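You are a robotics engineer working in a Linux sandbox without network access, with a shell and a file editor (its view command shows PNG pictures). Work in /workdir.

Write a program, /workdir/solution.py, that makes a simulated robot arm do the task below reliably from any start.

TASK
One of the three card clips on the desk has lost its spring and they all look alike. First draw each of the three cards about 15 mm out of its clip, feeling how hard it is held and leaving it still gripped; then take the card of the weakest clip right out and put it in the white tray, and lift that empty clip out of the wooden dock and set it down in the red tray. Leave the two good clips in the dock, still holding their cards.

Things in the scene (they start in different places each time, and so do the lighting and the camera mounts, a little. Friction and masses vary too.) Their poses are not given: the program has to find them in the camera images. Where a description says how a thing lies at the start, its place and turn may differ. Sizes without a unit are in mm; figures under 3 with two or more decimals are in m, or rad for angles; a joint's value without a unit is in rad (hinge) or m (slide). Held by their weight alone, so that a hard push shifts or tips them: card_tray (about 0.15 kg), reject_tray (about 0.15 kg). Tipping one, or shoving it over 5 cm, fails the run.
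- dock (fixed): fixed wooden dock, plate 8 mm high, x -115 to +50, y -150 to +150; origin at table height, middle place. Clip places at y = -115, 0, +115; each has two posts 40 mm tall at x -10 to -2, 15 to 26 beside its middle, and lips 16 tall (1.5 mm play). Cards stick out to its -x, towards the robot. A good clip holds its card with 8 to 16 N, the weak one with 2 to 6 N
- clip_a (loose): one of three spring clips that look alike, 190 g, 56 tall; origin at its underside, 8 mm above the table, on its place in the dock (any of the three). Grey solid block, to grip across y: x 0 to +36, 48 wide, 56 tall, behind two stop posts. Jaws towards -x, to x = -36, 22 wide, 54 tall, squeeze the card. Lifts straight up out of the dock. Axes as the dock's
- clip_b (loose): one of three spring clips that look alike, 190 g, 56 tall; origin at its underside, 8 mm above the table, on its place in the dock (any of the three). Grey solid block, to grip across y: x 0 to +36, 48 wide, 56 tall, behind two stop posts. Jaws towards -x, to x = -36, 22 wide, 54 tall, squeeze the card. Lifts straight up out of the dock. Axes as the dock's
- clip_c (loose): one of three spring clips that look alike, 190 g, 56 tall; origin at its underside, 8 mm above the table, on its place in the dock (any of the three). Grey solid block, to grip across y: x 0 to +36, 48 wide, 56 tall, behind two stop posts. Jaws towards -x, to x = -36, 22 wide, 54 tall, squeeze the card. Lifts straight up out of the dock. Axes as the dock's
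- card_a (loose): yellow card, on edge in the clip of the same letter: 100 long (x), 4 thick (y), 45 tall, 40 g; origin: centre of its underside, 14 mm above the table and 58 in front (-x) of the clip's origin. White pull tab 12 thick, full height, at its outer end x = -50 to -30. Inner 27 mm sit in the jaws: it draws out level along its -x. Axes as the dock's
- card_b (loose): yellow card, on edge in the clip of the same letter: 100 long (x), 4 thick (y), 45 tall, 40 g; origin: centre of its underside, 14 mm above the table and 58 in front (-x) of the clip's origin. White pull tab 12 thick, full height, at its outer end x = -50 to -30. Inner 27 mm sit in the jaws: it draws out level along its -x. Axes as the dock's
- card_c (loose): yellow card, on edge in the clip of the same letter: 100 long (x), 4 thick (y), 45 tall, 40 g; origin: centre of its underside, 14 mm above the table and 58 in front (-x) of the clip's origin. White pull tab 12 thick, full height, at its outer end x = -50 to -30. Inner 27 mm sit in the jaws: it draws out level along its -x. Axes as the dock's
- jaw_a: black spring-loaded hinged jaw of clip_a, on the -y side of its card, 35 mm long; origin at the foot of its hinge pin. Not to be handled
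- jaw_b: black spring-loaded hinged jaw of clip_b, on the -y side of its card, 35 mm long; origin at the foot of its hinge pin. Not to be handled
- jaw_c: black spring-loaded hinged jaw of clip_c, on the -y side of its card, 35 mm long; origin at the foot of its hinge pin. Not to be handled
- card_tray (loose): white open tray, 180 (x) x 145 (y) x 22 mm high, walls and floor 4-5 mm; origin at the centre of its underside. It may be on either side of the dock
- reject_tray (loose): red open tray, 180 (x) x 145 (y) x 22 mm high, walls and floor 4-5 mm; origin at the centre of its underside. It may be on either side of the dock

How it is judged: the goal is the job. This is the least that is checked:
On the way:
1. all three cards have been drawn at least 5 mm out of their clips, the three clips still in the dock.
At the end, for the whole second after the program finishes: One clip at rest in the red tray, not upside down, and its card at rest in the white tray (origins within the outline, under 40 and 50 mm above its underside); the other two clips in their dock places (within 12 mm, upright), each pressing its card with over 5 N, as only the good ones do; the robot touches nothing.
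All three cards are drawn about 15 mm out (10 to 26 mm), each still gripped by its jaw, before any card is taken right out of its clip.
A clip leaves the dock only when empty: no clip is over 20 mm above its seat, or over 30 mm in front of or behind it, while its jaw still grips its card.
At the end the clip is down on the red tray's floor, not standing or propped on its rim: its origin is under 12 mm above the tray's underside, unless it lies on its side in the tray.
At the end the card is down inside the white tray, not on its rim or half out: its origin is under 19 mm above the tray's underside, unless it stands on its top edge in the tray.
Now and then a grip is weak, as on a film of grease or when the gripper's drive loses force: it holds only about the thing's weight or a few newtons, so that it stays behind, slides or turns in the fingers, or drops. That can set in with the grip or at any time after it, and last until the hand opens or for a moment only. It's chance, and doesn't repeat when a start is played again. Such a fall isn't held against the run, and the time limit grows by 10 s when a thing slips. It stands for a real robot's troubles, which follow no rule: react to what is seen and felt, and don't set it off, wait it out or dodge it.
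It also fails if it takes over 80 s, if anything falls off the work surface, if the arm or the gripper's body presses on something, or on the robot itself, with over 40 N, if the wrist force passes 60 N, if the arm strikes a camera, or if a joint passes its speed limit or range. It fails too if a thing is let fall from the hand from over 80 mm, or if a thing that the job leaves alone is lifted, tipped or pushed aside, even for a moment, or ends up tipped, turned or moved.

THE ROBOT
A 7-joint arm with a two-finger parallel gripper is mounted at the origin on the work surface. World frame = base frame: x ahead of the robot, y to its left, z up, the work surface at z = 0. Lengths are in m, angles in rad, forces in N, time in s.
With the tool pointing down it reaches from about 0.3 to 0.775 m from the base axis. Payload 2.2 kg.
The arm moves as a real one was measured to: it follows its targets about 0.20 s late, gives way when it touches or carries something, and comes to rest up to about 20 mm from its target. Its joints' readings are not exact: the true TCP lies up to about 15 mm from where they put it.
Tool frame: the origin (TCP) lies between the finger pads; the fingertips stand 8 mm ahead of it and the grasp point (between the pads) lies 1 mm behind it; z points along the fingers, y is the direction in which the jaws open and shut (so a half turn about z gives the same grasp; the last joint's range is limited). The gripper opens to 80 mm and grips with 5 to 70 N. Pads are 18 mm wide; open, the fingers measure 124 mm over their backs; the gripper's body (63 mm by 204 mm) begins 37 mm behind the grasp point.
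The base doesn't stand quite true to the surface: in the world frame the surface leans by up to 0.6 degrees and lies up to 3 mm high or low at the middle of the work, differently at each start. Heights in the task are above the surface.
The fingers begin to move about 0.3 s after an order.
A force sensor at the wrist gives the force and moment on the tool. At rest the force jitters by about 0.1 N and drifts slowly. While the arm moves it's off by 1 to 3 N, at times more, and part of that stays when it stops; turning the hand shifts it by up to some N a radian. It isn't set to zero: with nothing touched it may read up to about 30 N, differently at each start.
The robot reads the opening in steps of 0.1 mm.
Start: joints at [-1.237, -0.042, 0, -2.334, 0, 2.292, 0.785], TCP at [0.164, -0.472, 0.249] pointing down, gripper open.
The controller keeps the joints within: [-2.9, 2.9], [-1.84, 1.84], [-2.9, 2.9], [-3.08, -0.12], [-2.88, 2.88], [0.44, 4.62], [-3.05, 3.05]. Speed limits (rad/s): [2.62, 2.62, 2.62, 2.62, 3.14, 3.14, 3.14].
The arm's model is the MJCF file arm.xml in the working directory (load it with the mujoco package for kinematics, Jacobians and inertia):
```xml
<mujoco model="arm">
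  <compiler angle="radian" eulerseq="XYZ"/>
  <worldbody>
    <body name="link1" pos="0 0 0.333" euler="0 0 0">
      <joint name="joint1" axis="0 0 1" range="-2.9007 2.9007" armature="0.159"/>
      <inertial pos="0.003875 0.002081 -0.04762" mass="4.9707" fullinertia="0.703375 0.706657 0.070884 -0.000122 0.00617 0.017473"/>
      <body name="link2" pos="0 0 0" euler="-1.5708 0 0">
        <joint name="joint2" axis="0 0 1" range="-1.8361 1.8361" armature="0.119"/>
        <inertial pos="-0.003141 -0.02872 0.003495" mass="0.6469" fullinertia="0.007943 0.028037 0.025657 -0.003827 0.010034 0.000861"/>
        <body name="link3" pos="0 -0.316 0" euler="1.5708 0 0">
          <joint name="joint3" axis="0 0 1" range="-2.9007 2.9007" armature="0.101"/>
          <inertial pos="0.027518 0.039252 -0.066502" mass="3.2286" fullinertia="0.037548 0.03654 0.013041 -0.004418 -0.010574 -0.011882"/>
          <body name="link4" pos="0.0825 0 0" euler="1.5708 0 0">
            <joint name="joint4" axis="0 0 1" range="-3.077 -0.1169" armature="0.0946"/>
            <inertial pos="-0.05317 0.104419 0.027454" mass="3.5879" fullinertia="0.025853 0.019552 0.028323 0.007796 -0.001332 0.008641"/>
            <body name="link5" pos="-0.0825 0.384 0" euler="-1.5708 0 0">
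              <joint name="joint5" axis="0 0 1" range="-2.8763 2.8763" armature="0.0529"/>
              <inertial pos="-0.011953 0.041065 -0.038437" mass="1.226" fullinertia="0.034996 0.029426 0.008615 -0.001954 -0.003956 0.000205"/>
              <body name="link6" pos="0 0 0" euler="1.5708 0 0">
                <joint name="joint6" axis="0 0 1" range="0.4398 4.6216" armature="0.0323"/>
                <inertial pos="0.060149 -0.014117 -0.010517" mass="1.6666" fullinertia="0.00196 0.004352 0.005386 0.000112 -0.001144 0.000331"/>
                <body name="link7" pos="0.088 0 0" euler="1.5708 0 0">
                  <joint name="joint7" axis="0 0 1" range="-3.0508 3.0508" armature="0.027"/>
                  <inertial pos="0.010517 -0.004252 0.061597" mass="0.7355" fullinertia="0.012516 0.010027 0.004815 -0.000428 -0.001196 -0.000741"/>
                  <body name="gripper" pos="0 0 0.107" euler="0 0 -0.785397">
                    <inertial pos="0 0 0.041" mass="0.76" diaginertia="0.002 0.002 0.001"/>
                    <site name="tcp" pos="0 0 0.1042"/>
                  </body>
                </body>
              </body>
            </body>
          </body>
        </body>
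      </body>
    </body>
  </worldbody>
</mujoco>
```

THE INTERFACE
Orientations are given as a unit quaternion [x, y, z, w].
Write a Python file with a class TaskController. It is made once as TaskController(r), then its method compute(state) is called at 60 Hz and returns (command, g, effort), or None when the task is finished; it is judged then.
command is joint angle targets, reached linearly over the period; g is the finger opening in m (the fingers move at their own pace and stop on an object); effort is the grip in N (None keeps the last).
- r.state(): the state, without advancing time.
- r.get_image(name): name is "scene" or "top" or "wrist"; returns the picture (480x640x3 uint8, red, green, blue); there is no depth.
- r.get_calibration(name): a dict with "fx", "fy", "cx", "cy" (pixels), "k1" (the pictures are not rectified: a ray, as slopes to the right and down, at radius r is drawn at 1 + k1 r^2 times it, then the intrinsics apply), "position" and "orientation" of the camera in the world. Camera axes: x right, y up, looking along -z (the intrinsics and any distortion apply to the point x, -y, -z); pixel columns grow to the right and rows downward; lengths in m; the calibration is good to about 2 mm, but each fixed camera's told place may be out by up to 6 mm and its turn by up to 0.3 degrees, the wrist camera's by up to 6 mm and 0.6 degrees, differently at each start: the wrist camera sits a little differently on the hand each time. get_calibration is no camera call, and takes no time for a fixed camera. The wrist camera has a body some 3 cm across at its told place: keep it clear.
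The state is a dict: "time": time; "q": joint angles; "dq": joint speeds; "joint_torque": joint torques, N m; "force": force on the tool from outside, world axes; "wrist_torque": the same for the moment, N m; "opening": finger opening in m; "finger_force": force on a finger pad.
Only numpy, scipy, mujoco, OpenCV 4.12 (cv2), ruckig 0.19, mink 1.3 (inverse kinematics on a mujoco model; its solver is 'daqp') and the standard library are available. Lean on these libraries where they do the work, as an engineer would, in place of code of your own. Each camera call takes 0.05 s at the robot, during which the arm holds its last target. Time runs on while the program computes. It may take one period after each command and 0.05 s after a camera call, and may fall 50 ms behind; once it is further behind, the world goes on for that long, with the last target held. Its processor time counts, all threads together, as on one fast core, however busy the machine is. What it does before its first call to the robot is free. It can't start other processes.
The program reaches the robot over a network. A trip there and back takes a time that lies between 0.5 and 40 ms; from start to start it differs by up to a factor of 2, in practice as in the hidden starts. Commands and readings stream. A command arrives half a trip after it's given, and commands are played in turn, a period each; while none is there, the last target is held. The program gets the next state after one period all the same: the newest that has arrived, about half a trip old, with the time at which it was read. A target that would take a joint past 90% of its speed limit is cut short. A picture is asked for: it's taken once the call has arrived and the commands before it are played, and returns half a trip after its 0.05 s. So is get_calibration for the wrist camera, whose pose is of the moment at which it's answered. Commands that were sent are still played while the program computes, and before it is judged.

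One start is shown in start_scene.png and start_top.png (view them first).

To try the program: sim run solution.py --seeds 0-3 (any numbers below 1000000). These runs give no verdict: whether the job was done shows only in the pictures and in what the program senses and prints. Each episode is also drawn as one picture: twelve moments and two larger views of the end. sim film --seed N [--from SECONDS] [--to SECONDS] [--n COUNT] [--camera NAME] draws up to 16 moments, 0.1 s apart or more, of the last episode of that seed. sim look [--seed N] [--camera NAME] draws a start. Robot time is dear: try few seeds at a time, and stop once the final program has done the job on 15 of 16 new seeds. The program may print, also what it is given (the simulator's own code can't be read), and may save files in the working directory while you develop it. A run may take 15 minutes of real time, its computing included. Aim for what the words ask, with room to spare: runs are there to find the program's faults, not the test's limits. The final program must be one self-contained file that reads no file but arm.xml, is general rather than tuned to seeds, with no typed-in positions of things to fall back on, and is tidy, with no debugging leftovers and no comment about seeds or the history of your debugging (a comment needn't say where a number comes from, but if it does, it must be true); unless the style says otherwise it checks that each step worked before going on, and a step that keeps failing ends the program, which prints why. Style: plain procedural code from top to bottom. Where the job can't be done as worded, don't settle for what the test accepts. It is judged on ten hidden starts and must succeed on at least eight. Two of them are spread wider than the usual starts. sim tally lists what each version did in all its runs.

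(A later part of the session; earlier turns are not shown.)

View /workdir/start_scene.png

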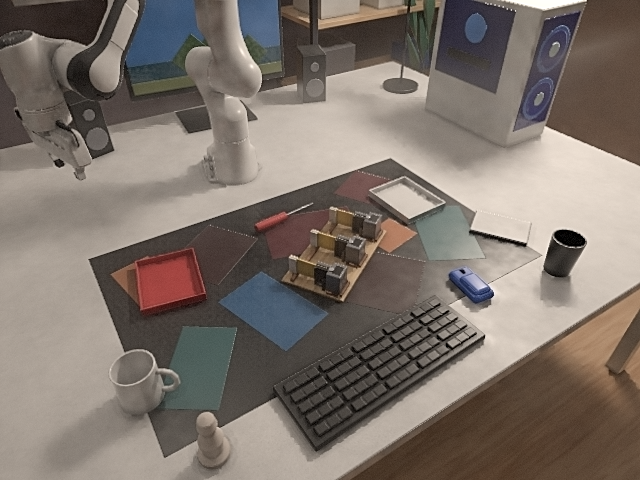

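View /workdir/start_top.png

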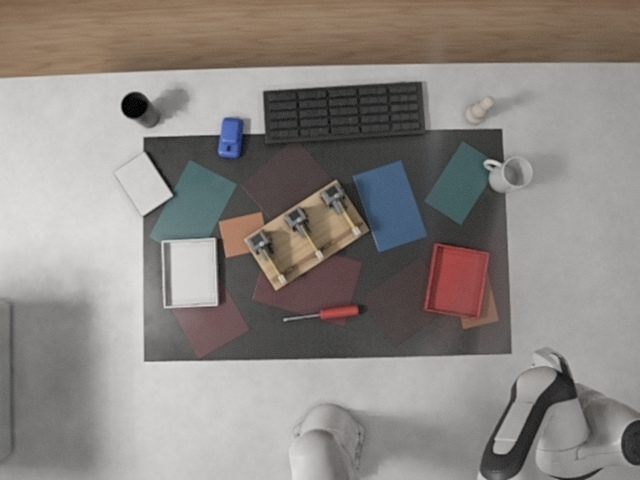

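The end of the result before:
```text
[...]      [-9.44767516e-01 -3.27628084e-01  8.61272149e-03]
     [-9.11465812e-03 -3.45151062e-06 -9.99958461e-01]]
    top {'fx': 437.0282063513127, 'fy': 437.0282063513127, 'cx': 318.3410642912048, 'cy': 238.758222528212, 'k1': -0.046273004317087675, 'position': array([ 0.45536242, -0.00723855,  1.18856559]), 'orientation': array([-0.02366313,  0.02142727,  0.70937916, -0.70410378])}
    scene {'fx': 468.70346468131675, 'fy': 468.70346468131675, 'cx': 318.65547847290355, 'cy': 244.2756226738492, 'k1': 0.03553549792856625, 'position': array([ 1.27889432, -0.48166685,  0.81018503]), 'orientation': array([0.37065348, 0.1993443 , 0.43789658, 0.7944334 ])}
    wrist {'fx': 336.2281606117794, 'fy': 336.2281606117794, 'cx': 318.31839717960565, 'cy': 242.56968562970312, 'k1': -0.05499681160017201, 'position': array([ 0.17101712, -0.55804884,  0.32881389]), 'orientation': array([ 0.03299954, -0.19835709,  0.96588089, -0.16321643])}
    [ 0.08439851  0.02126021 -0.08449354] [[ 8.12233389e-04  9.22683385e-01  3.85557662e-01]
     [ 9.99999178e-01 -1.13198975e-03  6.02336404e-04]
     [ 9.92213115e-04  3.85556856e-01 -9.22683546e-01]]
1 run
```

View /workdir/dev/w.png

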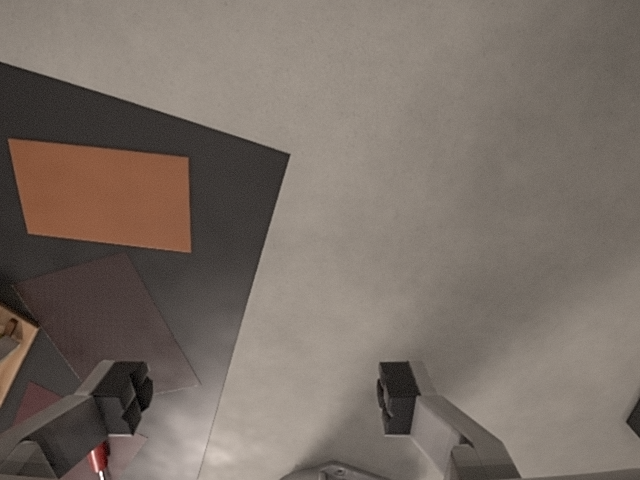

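```bash
cd /workdir; cat > dev/p1.py <<'E'
import numpy as np, pickle, cv2, mujoco, mink, ruckig
from scipy.spatial.transform import Rotation as Ro
m=mujoco.MjModel.from_xml_path('arm.xml'); d=mujoco.MjData(m)
DT=1/60
def fk(q):
    d.qpos[:]=q; mujoco.mj_kinematics(m,d); return d.site_xpos[0].copy(), d.site_xmat[0].reshape(3,3).copy()
def down(yaw): return Ro.from_euler('z',yaw).as_matrix()@np.diag([1.,-1,-1])
cfg=mink.Configuration(m); ft=mink.FrameTask('tcp','site',1.,1.); pt=mink.PostureTask(m,cost=[0,0,.03,0,0,0,0]); pt.set_target(np.zeros(7))
def ik(x,q):
    cfg.update(q); ft.set_target(mink.SE3.from_rotation_and_translation(mink.SO3.from_matrix(down(x[3])),x[:3]))
    for _ in range(2): cfg.integrate_inplace(mink.solve_ik(cfg,[ft,pt],1.,'daqp',damping=1e-6),1.)
    return cfg.q.copy()
def project(c,P):
    v=(P-c['position'])@Ro.from_quat(c['orientation']).as_matrix(); s=np.stack([v[...,0],-v[...,1]],-1)/-v[...,2:]
    s=s*(1+c['k1']*(s**2).sum(-1,keepdims=True)); return s*[c['fx'],c['fy']]+[c['cx'],c['cy']]
def dock(im,c):
    X,Y=np.meshgrid(np.arange(.25,.8,.002),np.arange(-.4,.4,.002),indexing='ij')
    uv=project(c,np.stack([X,Y,X*0+.008],-1)).astype('f4'); o=cv2.remap(im,uv,None,1); h=cv2.cvtColor(o,cv2.COLOR_RGB2HSV)
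    k=((h[...,0]>12)&(h[...,0]<30)&(h[...,1]>60)&(h[...,2]>90)).astype('u1'); k=cv2.morphologyEx(k,cv2.MORPH_CLOSE,np.ones((7,7)))
    cs=max(cv2.findContours(k,0,1)[0],key=cv2.contourArea)[:,0]; (a,b),(w,hh),an=cv2.minAreaRect(np.stack([X[cs[:,1],cs[:,0]],Y[cs[:,1],cs[:,0]]],1).astype('f4'))
    yaw=np.radians((an+45)%90-45); print(a,b,w,hh,yaw); return np.array([a+.0325*np.cos(yaw),b+.0325*np.sin(yaw),0]),yaw
class TaskController:
    def __init__(s,r): s.r=r; s.g=s.job(); s.log=[]; s.pics=[]; s.op=.08; s.I=np.zeros(7); s.ki=0; s.hist=[]
    def compute(s,st):
        s.st=st; return next(s.g,None)
    def tick(s):
        s.q=ik(s.x,s.q); s.hist.append(s.q); s.I+=s.ki*DT*(s.hist[max(0,len(s.hist)-14)]-s.st['q'])
        s.log.append(dict(s.st,x=s.x.copy(),qd=s.q,cmd=s.q+s.I)); yield s.q+s.I,s.op,40
    def wait(s,t):
        for _ in range(int(t*60)): yield from s.tick()
    def move(s,x,v=.3):
        i=ruckig.InputParameter(4); i.current_position=list(s.x); i.target_position=list(x); i.max_velocity=[v]*3+[1.2]; i.max_acceleration=[.8]*3+[3]; i.max_jerk=[5]*3+[20]; i.synchronization=ruckig.Synchronization.Phase
        T=ruckig.Trajectory(4); ruckig.Ruckig(4).calculate(i,T)
        for t in np.arange(DT,T.duration+DT,DT): s.x=np.array(T.at_time(min(t,T.duration))[0]); yield from s.tick()
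    def pic(s):
        im=s.r.get_image('wrist'); c=s.r.get_calibration('wrist'); st=s.r.state(); p,R=fk(st['q'])
        print(round(st['time'],2),'err',((p-s.x[:3])*1e3).round(1),Ro.from_matrix(R@down(s.x[3]).T).as_rotvec(degrees=True).round(2),'cam',(R.T@(c['position']-p)*1e3).round(2),Ro.from_matrix(R.T@Ro.from_quat(c['orientation']).as_matrix()).as_rotvec(degrees=True).round(2))
        s.pics.append((im,c,st))
    def job(s):
        r=s.r; s.q=s.st['q']; p,R=fk(s.q); s.x=np.r_[p,np.arctan2(R[1,0],R[0,0])]
        top=(r.get_image('top'),r.get_calibration('top')); o,yaw=dock(*top); Rz=Ro.from_euler('z',yaw).as_matrix()
        at=lambda x,y,z: np.r_[o+Rz@[x,y,z],yaw]
        s.pic()
        yield from s.move(at(-.08,0,.2)); yield from s.wait(1); s.pic()
        yield from s.move(at(-.098,0,.11)); yield from s.wait(1); s.pic()
        yield from s.move(at(-.148,0,.11),.02); yield from s.wait(1); s.pic()
        yield from s.move(at(-.098,0,.11),.02); yield from s.wait(1); s.pic()
        s.ki=2.5; yield from s.wait(2); s.pic()
        s.op=.04
        yield from s.move(at(-.098,.115,.10)); yield from s.wait(2); s.pic()
        yield from s.move(at(-.118,.115,.10),.015); yield from s.wait(1.5); s.pic()
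        s.op=0
        yield from s.move(at(-.098,-.115,.10)); yield from s.wait(2); s.pic()
        s.op=.08
        yield from s.move(at(.018,-.115,.11)); yield from s.wait(2); s.pic()
        pickle.dump((s.log,s.pics,top,o,yaw),open('dev/p1.pkl','wb'))
E
sim run dev/p1.py --seeds 0; python -c "import matplotlib; print(matplotlib.__version__)"; python -c "
import pickle,cv2,numpy as np
l,p,*_=pickle.load(open('dev/p1.pkl','rb'))
im=[x[0][...,::-1] for x in p]
cv2.imwrite('m1.png',np.vstack([np.hstack([im[i] for i in k]) for k in ((1,2,3),(6,8,9))]))"
```

View /workdir/m1.png

```text
seed 0: ran (27.67 s, 0.06 s of it while the program computed)
  peaks (forces smoothed over 0.04 s; joint_speed as a share of its limit): {'wrist_N': 1.78, 'joint_speed': 0.35}
  printed:
    0.5610018372535706 -0.0941435694694519 0.30471834540367126 0.16794028878211975 -0.3681308880105252
    0.12 err [-0. -0. -0.] [ 0.49  0.17 -0.  ] cam [ 84.4   21.26 -84.49] [114.91 114.79  23.08]
    3.03 err [-6.5  1.6 -5.7] [0.15 0.66 0.2 ] cam [ 84.4   21.26 -84.49] [114.91 114.79  23.08]
    4.95 err [-4.4 -1.4 -6.6] [0.35 1.43 0.31] cam [ 84.4   21.26 -84.49] [114.91 114.79  23.08]
    8.47 err [ 0.3 -2.5 -8.7] [0.3  1.64 0.72] cam [ 84.4   21.26 -84.49] [114.91 114.79  23.08]
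    12.01 err [-5.3  3.6 -3.9] [ 0.01 -0.11 -0.04] cam [ 84.4   21.26 -84.49] [114.91 114.79  23.08]
    14.07 err [ 0.4 -0.1 -0.2] [0.01 0.04 0.02] cam [ 84.4   21.26 -84.49] [114.91 114.79  23.08]
    17.06 err [ 1.5 -0.   0.2] [-0.04  0.05 -0.14] cam [ 84.4   21.26 -84.49] [114.91 114.79  23.08]
    19.99 err [-0.6 -0.   0.3] [ 0.02 -0.04 -0.08] cam [ 84.4   21.26 -84.49] [114.91 114.79  23.08]
    23.33 err [ 0.2 -1.  -0.7] [ 0.03 -0.08 -0.1 ] cam [ 84.4   21.26 -84.49] [114.91 114.79  23.08]
    26.32 err [-2.   0.8  0.7] [0.14 0.42 0.11] cam [ 84.4   21.26 -84.49] [114.91 114.79  23.08]
seed 0 drawn, picture: /workdir/pics/film_2_0.png
1 run
Traceback (most recent call last):
  File "<string>", line 1, in <module>
    import matplotlib; print(matplotlib.__version__)
    ^^^^^^^^^^^^^^^^^
ModuleNotFoundError: No module named 'matplotlib'
```

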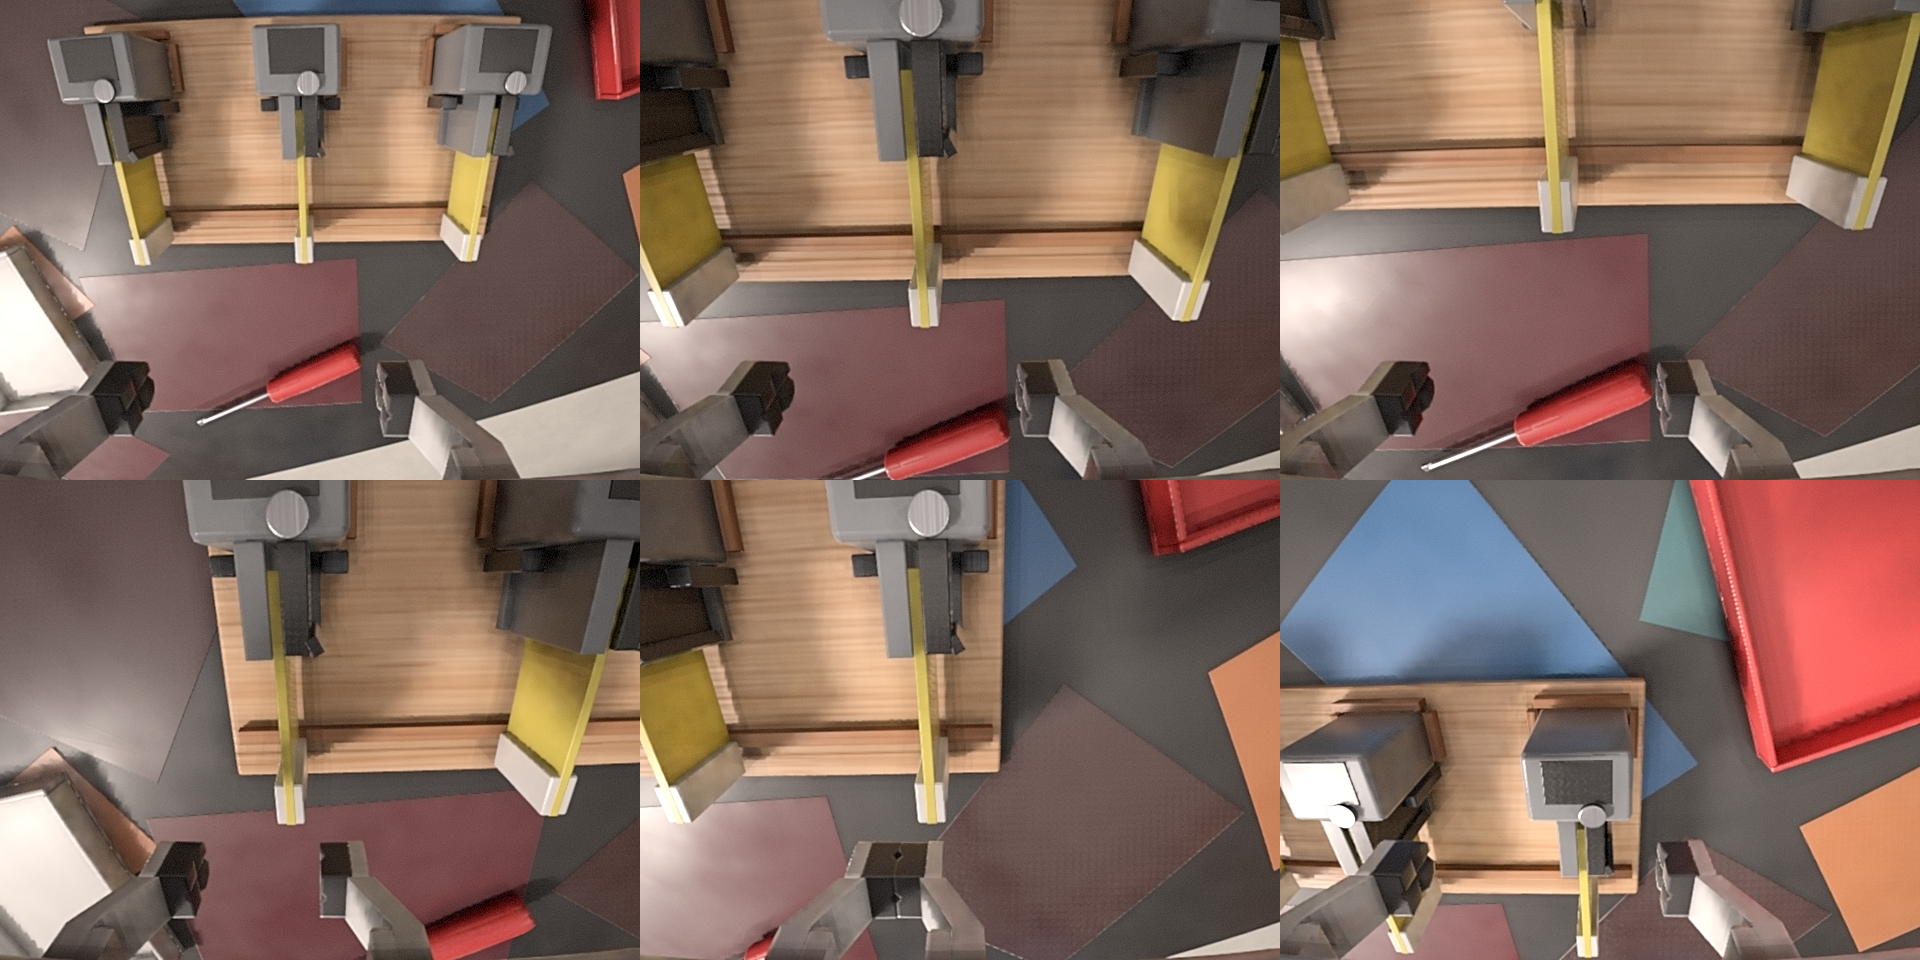

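```bash
cd /workdir; cat > dev/plot.py <<'E'
import cv2,numpy as np
COL=[(0,0,220),(0,150,0),(220,0,0),(0,160,200),(200,0,200),(150,150,0),(0,0,0)]
def plot(t,rows,fn,W=1800,H=230):
    out=[]
    for name,Y,*lim in rows:
        Y=np.array(Y).reshape(len(t),-1); im=np.full((H,W,3),255,'u1'); lo,hi=lim[0] if lim else (Y.min(),Y.max()+1e-9)
        fx=lambda x:60+(x-t[0])/(t[-1]-t[0])*(W-70); fy=lambda y:H-15-(y-lo)/(hi-lo)*(H-30)
        for x in range(int(t[0])+1,int(t[-1])+1): cv2.line(im,(int(fx(x)),0),(int(fx(x)),H),(225,)*3); cv2.putText(im,str(x),(int(fx(x)),H-2),0,.35,(0,0,0))
        for y in np.linspace(lo,hi,7): cv2.line(im,(60,int(fy(y))),(W,int(fy(y))),(225,)*3); cv2.putText(im,'%.2f'%y,(0,int(fy(y))+4),0,.4,(0,0,0))
        for k in range(Y.shape[1]): cv2.polylines(im,[np.stack([fx(t),np.clip(fy(Y[:,k]),-5,H+5)],1).astype('i4')],False,COL[k],1,cv2.LINE_AA)
        cv2.putText(im,name,(70,14),0,.5,(0,0,0)); out.append(im)
    cv2.imwrite(fn,np.vstack(out))
E
cat > dev/a1.py <<'E'
import sys; sys.path.insert(0,'dev')
from p1 import *; from plot import plot
l,p,top,o,yaw=pickle.load(open('dev/p1.pkl','rb')); g=lambda k:np.array([x[k] for x in l]); t=g('time')
P=np.array([fk(q)[0] for q in g('q')]); Rz=Ro.from_euler('z',yaw).as_matrix(); X=g('x')[:,:3]; Xd=np.r_[[X[0]]*13,X[:-13]]
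plot(t,[('pos',(P-o)@Rz,(-.2,.2)),('err',(P-Xd)@Rz*1e3,(-12,12)),('qerr',(g('q')-np.r_[[g('qd')[0]]*13,g('qd')[:-13]])*1e3,(-30,30)),('F',(g('force')-g('force')[300])@Rz,(-3,3)),('T',(g('wrist_torque')-g('wrist_torque')[300])@Rz),('op',g('opening'))],'m1.png')
a=cv2.resize(p[8][0][0:480,150:390],None,fx=3,fy=3,interpolation=2); b=cv2.resize(p[1][0][0:480,220:460],None,fx=3,fy=3,interpolation=2);c=cv2.resize(p[1][0][0:480,0:240],None,fx=3,fy=3,interpolation=2)
cv2.imwrite('m2.png',np.hstack([a,c,b])[...,::-1])
E
python dev/a1.py
```

View /workdir/m1.png

View /workdir/m2.png

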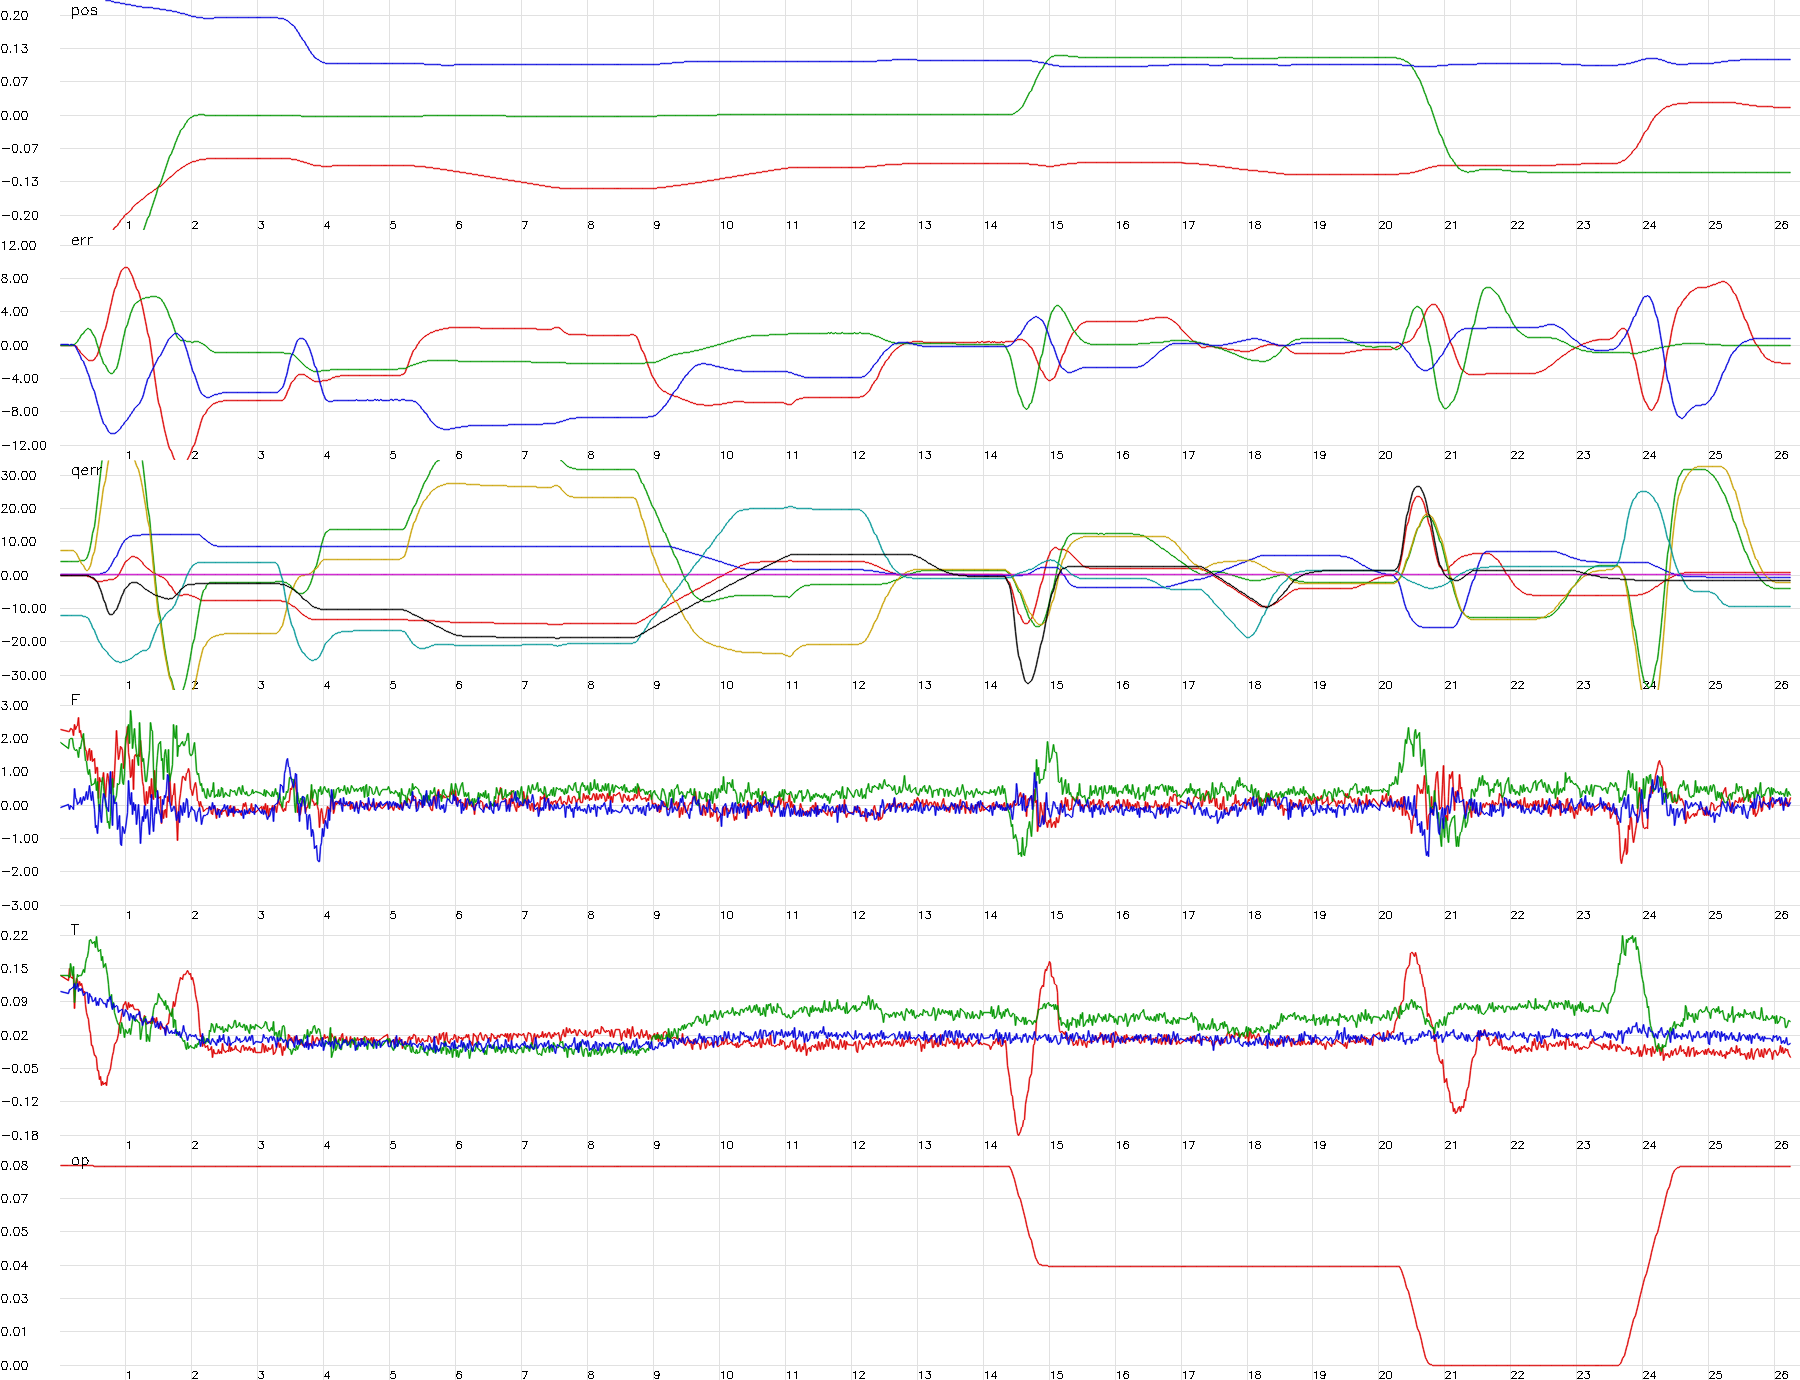

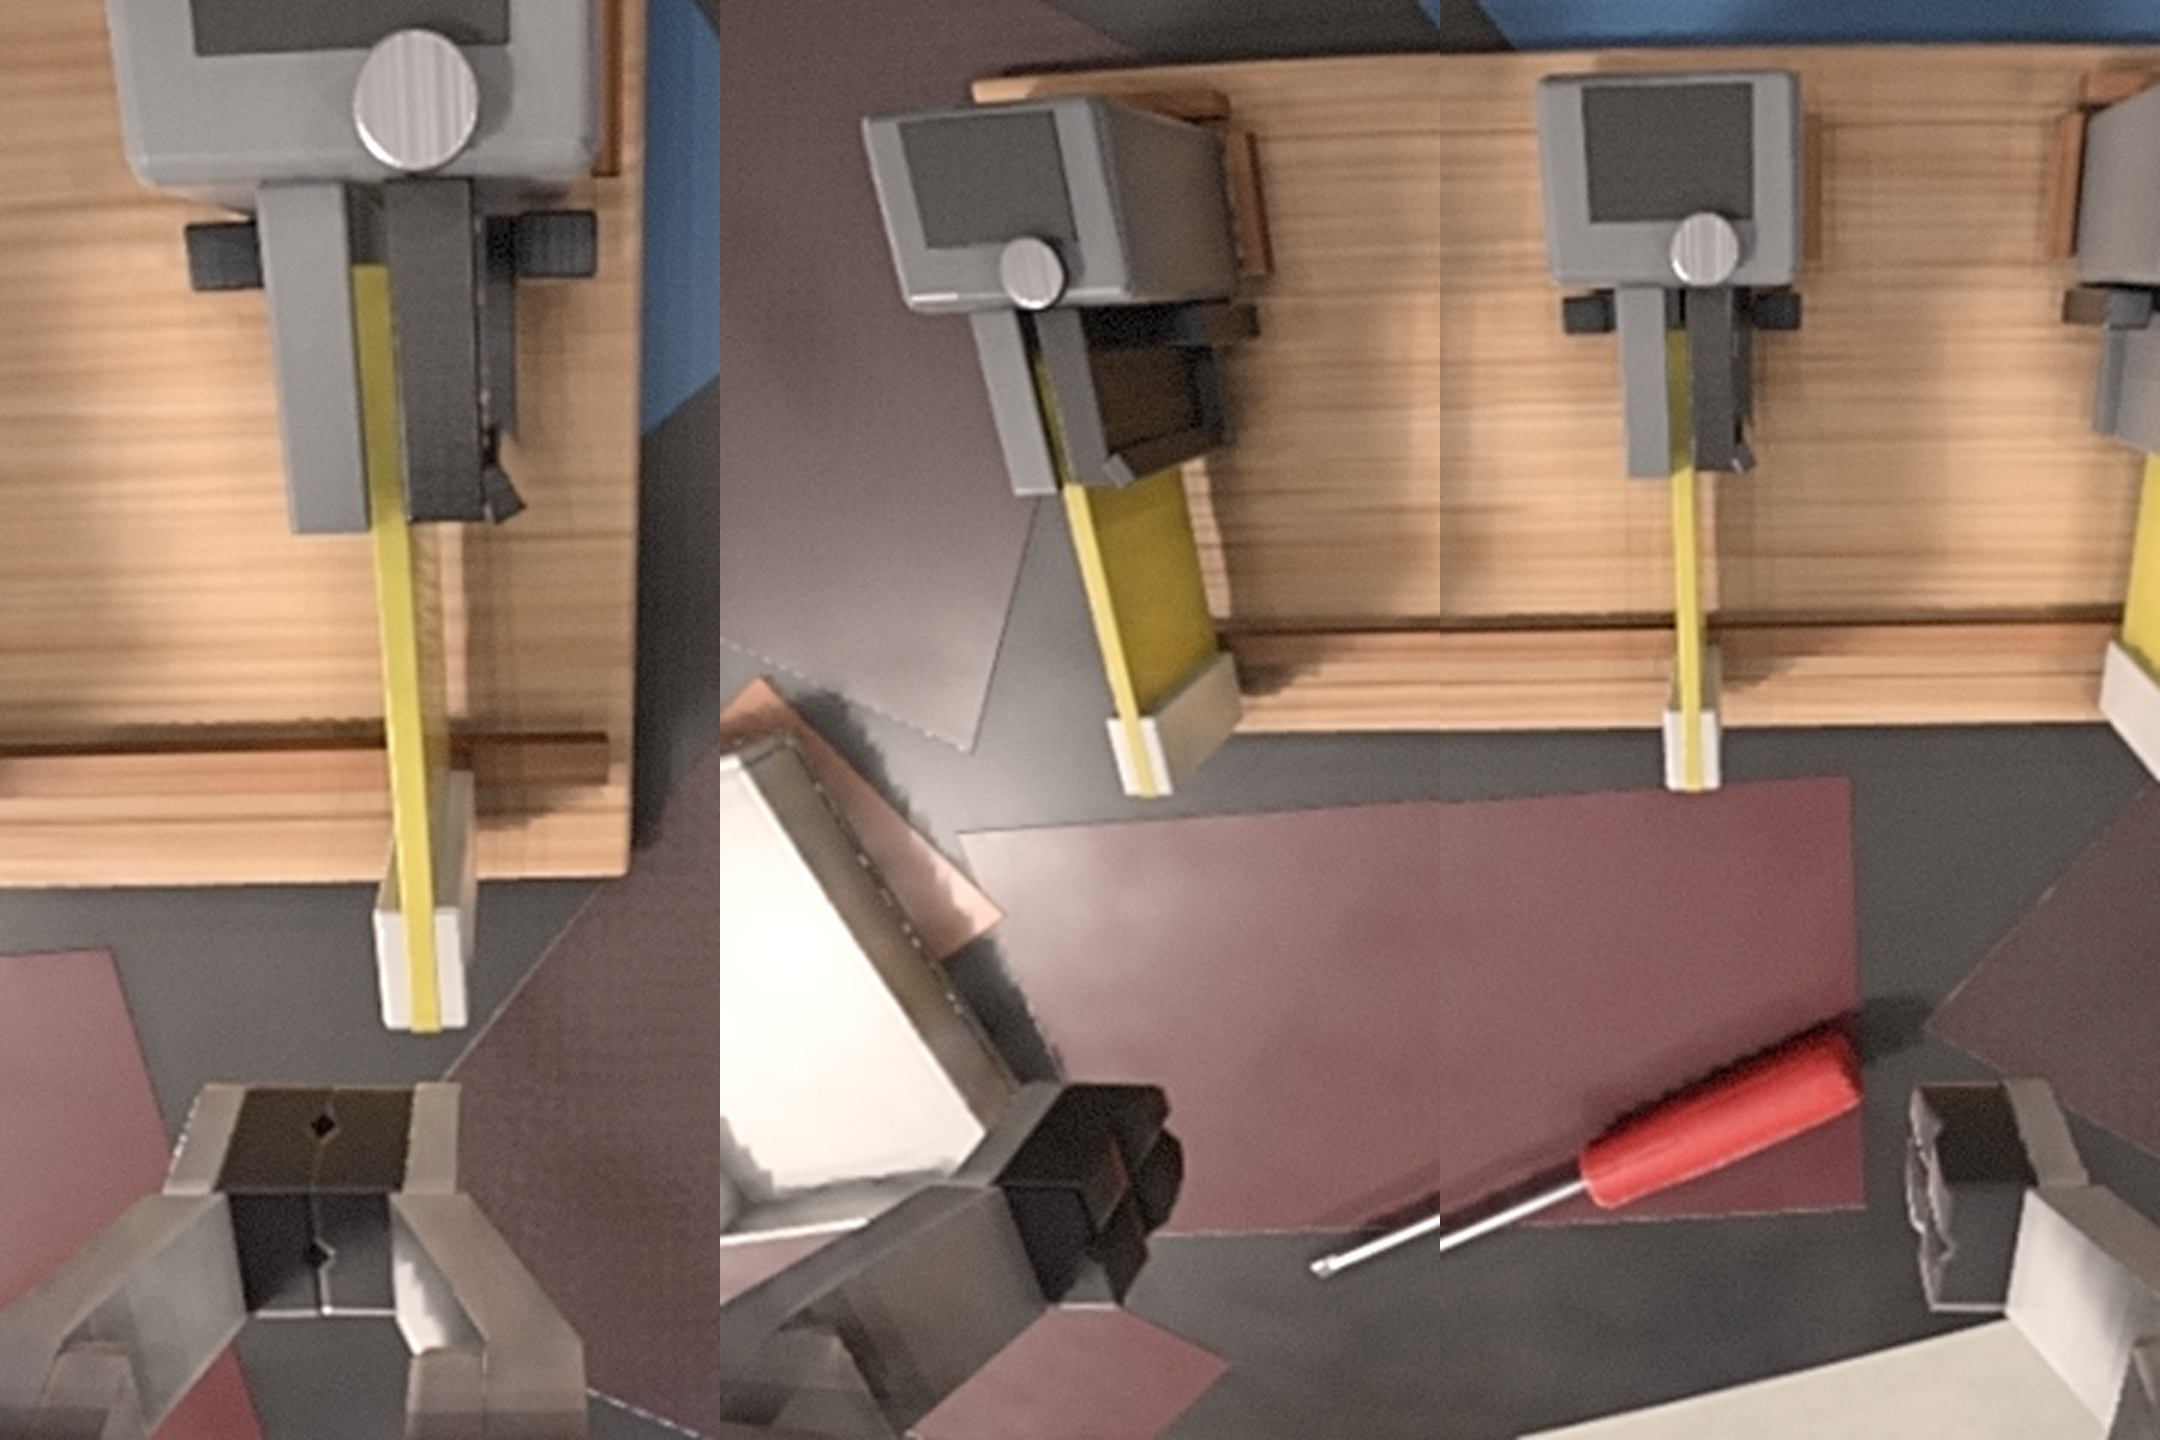

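```bash
cd /workdir; cat > dev/a2.py <<'E'
import sys; sys.path.insert(0,'dev')
from p1 import *; from plot import plot
np.set_printoptions(precision=3,suppress=True,linewidth=170)
l,p,top,o,yaw=pickle.load(open('dev/p1.pkl','rb')); g=lambda k:np.array([x[k] for x in l]); t=g('time')
print(np.unique(np.diff(t).round(4),return_counts=True))
q,dq,tau,cmd=g('q'),g('dq'),g('joint_torque'),g('cmd')
from scipy.ndimage import gaussian_filter1d as gf
dqs=gf(dq,1.5,axis=0); ddq=np.gradient(dqs,t,axis=0)
G=[];ID=[]
for a,b,c in zip(q,dqs,ddq):
    d.qpos[:]=a; d.qvel[:]=0; d.qacc[:]=0; mujoco.mj_inverse(m,d); G.append(d.qfrc_inverse.copy())
    d.qvel[:]=b; d.qacc[:]=c; mujoco.mj_inverse(m,d); ID.append(d.qfrc_inverse.copy())
G=np.array(G);ID=np.array(ID)
for j in range(7):
  best=[]
  for dl in np.arange(0,.2,.01):
    c=np.interp(t-dl,t,cmd[:,j]); mv=abs(dqs[:,j])>.01
    if mv.sum()<10: continue
    A=np.c_[dqs[:,j],np.sign(dqs[:,j]),ID[:,j]-G[:,j],np.ones(len(t)),G[:,j]][mv]; y=(c-q[:,j])[mv]
    w=np.linalg.lstsq(A,y,rcond=None)[0]; best.append((np.std(A@w-y),dl,w))
  if best:
    b=min(best,key=lambda x:x[0]); print(j,'rms %.4f dl %.2f'%b[:2],'D/K,fr/K,1/K,off',b[2]*[1,1e3,1e3,1e3,1e3], best[4][2]*[1,1e3,1e3,1e3,1e3],best[4][0])
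plot(t,[('tau-G',tau-G)]+[('j%d'%j,np.c_[(cmd-q)[:,j],dq[:,j]*.2],(-.07,.07)) for j in (0,1,2,3,5,6)],'m1.png')
E
python dev/a2.py
```

View /workdir/m1.png

```text
(array([0.017, 0.017, 0.075, 0.083, 0.083, 0.133]), array([ 509, 1018,    2,    4,    2,    1]))
0 rms 0.0036 dl 0.09 D/K,fr/K,1/K,off [ 0.111 11.448  5.024  0.294  0.   ] [ 0.157 12.413  9.376  0.202  0.   ] 0.0046635382826857455
1 rms 0.0053 dl 0.15 D/K,fr/K,1/K,off [  0.128  17.758   5.134 -26.454  -0.34 ] [ 0.202 20.147 16.072 -6.972  0.21 ] 0.008919577457021235
2 rms 0.0085 dl 0.19 D/K,fr/K,1/K,off [ 0.147  6.062 -0.009 -7.102 32.928] [ 0.172  6.051 -0.075 -6.285 32.508] 0.010255065192424853
3 rms 0.0065 dl 0.14 D/K,fr/K,1/K,off [  0.129  18.686   0.248 -30.597   1.702] [  0.22   19.16   21.452 -38.837   2.262] 0.009899643234012979
5 rms 0.0028 dl 0.13 D/K,fr/K,1/K,off [  0.095  19.723 -19.65   57.968 -24.994] [   0.174   18.333 -142.902  249.291 -107.744] 0.005222488834353386
6 rms 0.0051 dl 0.12 D/K,fr/K,1/K,off [    0.08     17.173   193.934     0.123 -2837.002] [    0.144    19.527   591.693    -1.65  -2849.941] 0.005849351911227853
```

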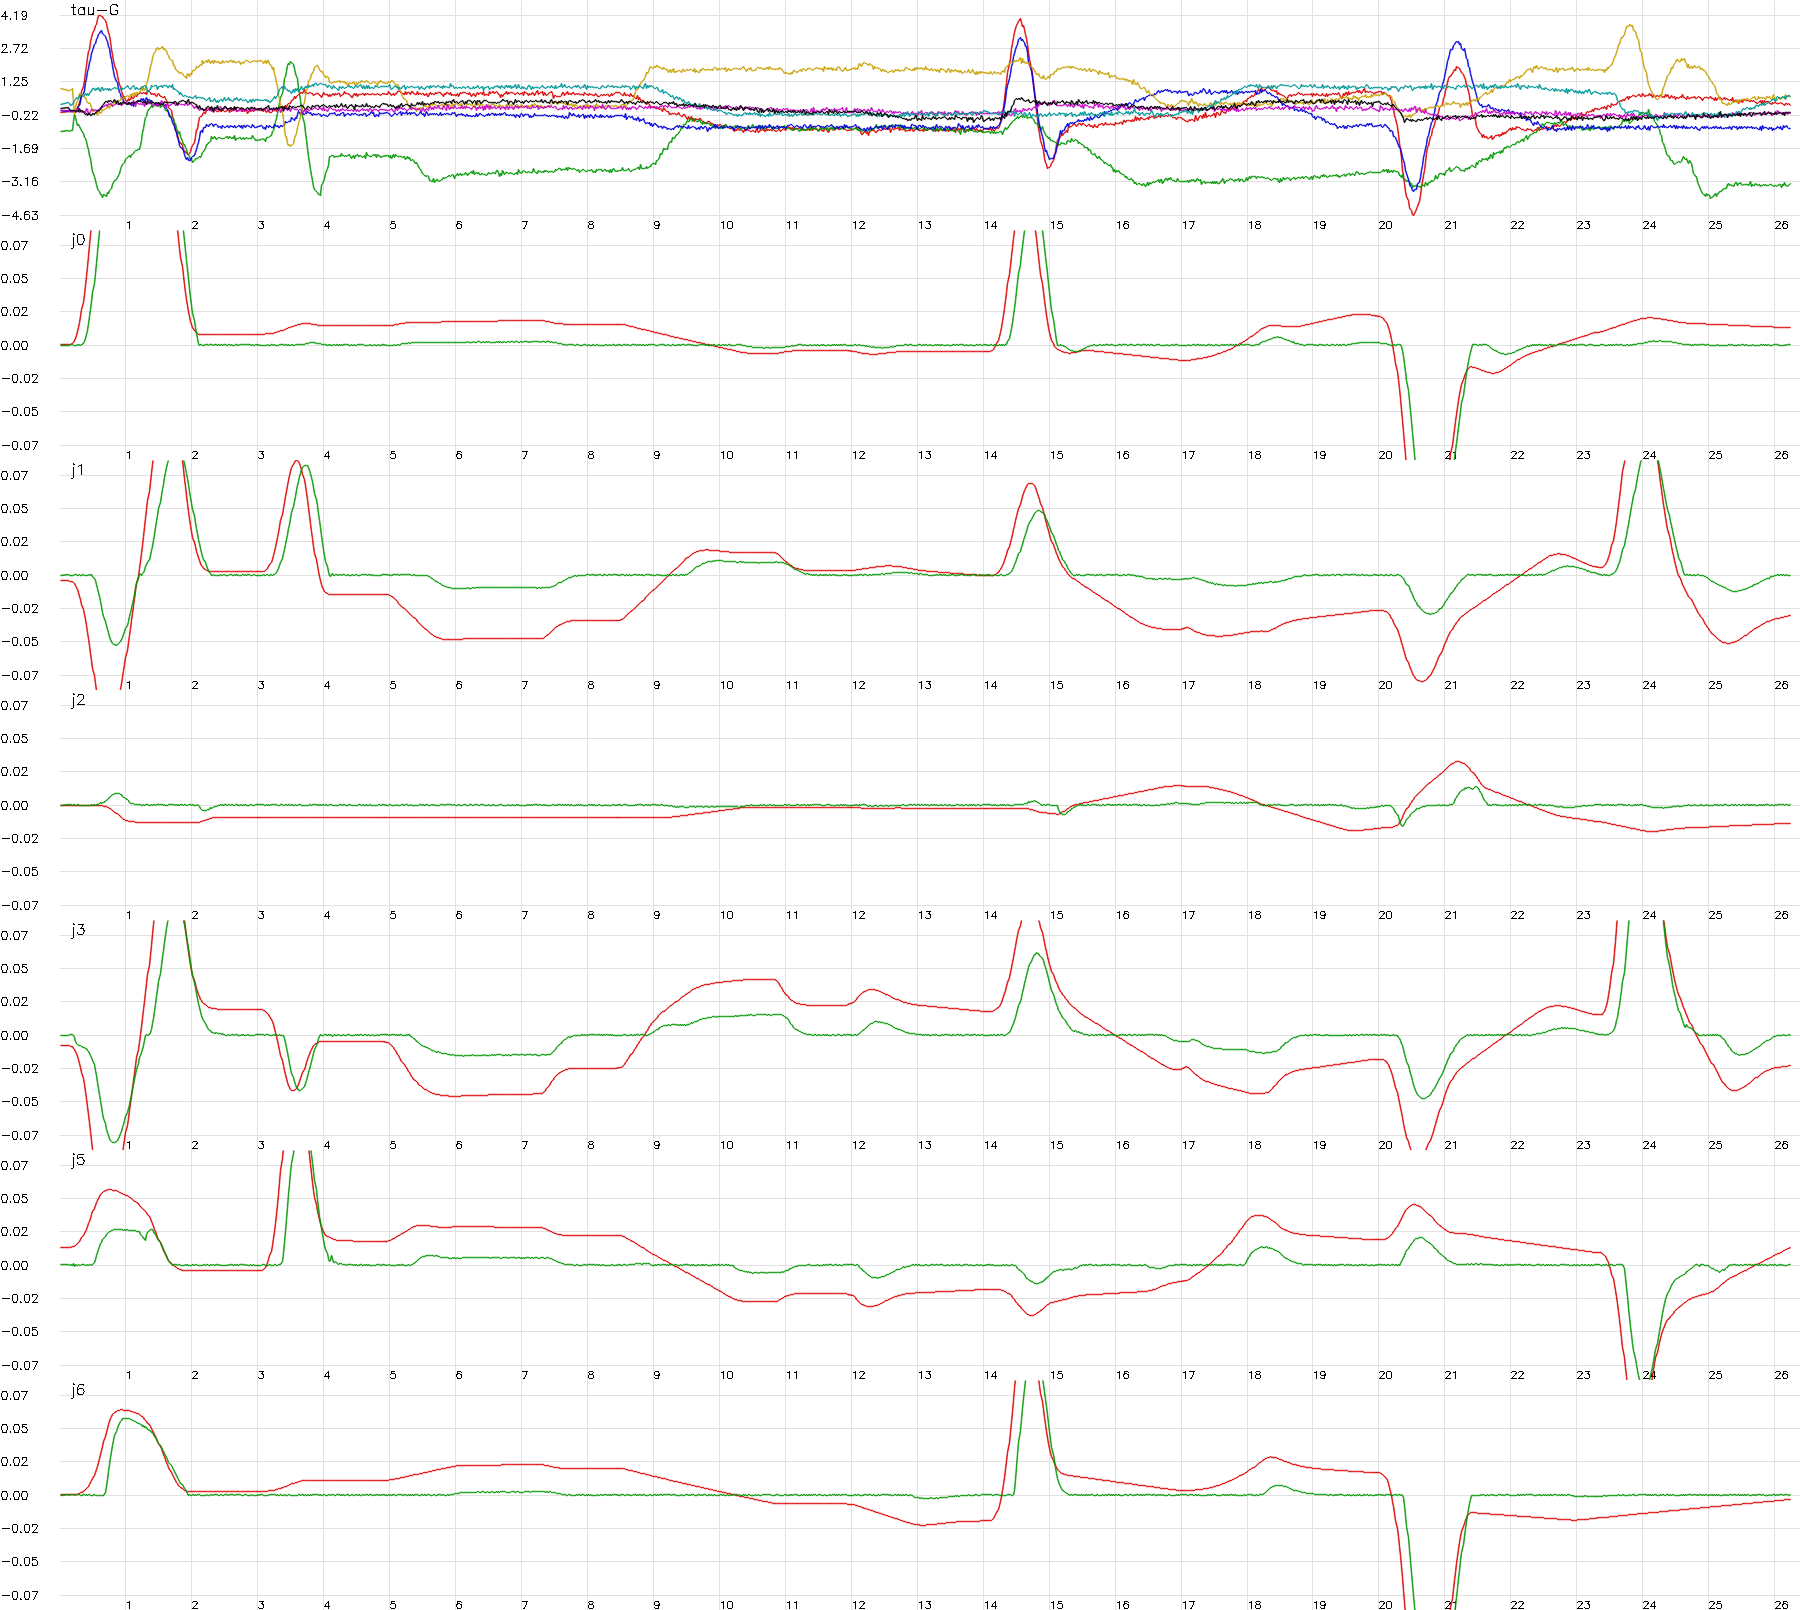

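```bash
cd /workdir; cat >> dev/a2.py <<'E'
Js=[]
for a in q:
    d.qpos[:]=a; mujoco.mj_forward(m,d); J=np.zeros((6,7)); mujoco.mj_jac(m,d,J[:3],J[3:],d.xpos[-1],m.nbody-1); Js.append(J)
Js=np.array(Js); Tt=np.einsum('nki,nkj->nij',Js[:,:3],Js[:,:3]); Tr=np.einsum('nki,nkj->nij',Js[:,3:],Js[:,3:])
print('----')
for dl in np.arange(0.0,.16,.015):
    e=np.stack([np.interp(t-dl,t,cmd[:,j]) for j in range(7)],1)-q; I=np.eye(7)[None]
    mv=lambda T,v:np.einsum('nij,nj->ni',T,v)[...,None]
    A=np.concatenate([e[...,None]*I,-dq[...,None]*I,I+0*e[...,None],mv(Tt,e),mv(Tr,e),-mv(Tt,dq),-mv(Tr,dq)],2).reshape(-1,25); y=(tau-G).ravel()
    w=np.linalg.lstsq(A,y,rcond=None)[0]; print('%.3f %.3f'%(dl,np.std(A@w-y)),w.round(1))
for j in range(7):
    mv=abs(dqs[:,j])>.008
    if mv.sum()>10:
        A=np.c_[np.sign(dqs[:,j]),dqs[:,j],np.ones(len(t))][mv]; y=(tau-ID)[mv,j]; w=np.linalg.lstsq(A,y,rcond=None)[0]; print(j,w,np.std(A@w-y))
E
python dev/a2.py | sed -n '/----/,$p'
```

```text
----
0.000 0.258 [ 28.7  31.7  49.1  18.4 385.8  24.8  11.2   6.4   6.9  -0.3   4.8  -3.7   4.3   2.   -0.1  -0.8  -0.1   0.6   0.    0.2   0.  172.8   4.1  23.6   1.3]
0.015 0.227 [ 31.3  32.6  49.4  20.1 352.6  25.6  11.8   6.5   7.2   0.6   5.2  -4.1   4.2   2.   -0.2  -0.7  -0.1   0.5   0.    0.2  -0.  197.8   5.2  25.8   1.4]
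0.030 0.192 [ 33.8  33.1  49.6  21.7 309.1  26.1  12.1   6.5   7.4   1.6   5.6  -4.5   4.1   2.   -0.2  -0.6  -0.1   0.4   0.    0.2  -0.  227.9   6.6  28.2   1.6]
0.045 0.155 [ 35.9  33.1  49.9  23.2 253.9  26.2  12.1   6.4   7.5   2.6   5.9  -4.9   3.8   1.9  -0.2  -0.4  -0.1   0.3   0.    0.1  -0.  263.6   8.3  30.7   1.7]
0.060 0.116 [ 37.6  32.3  50.1  24.5 186.2  25.9  11.7   6.1   7.5   3.7   6.2  -5.3   3.5   1.8  -0.2  -0.2  -0.1   0.1   0.    0.1  -0.  305.2  10.5  33.    1.9]
0.075 0.081 [ 38.8  30.9  50.4  25.4 107.6  25.2  10.8   5.7   7.3   4.8   6.3  -5.7   3.    1.5  -0.2  -0.   -0.1  -0.   -0.   -0.   -0.  351.7  13.   34.7   2. ]
0.090 0.068 [ 39.3  28.9  50.8  25.9  22.9  24.2   9.5   5.2   7.1   5.6   6.2  -6.    2.5   1.3  -0.2   0.2  -0.1  -0.2  -0.   -0.1  -0.  400.9  15.7  35.4   2.1]
0.105 0.096 [ 39.2  26.6  51.4  25.8 -59.4  23.    7.9   4.6   6.8   6.    6.   -6.1   1.9   1.   -0.2   0.3  -0.1  -0.4  -0.   -0.2  -0.  448.6  18.4  34.7   2. ]
0.120 0.145 [  38.5   24.5   52.1   25.2 -128.2   21.9    6.4    3.9    6.5    6.     5.6   -6.     1.4    0.7   -0.2    0.5   -0.1   -0.5   -0.    -0.2   -0.   488.9   20.8   31.9
    1.9]
0.135 0.199 [  37.3   22.9   52.9   24.3 -173.2   21.     5.1    3.2    6.3    5.4    5.    -5.6    0.9    0.5   -0.2    0.6   -0.1   -0.6   -0.    -0.3   -0.   516.2   22.4   27.1
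    1.6]
0.150 0.253 [  35.8   22.2   53.8   23.1 -189.4   20.4    4.4    2.5    6.     4.2    4.4   -5.1    0.5    0.4   -0.2    0.6   -0.1   -0.7   -0.    -0.3   -0.   527.5   23.2   20.6
    1.2]
0 [ 0.81   0.334 -0.102] 0.08732165234321325
1 [ 1.132 -0.473 -1.87 ] 0.19707746944724486
2 [ 0.794 -0.899  0.011] 0.11264125887982294
3 [0.752 0.386 1.112] 0.15969612409649328
5 [ 0.61  -0.134  0.415] 0.054585672338390255
6 [ 0.362 -0.014 -0.003] 0.05251668722833612
```

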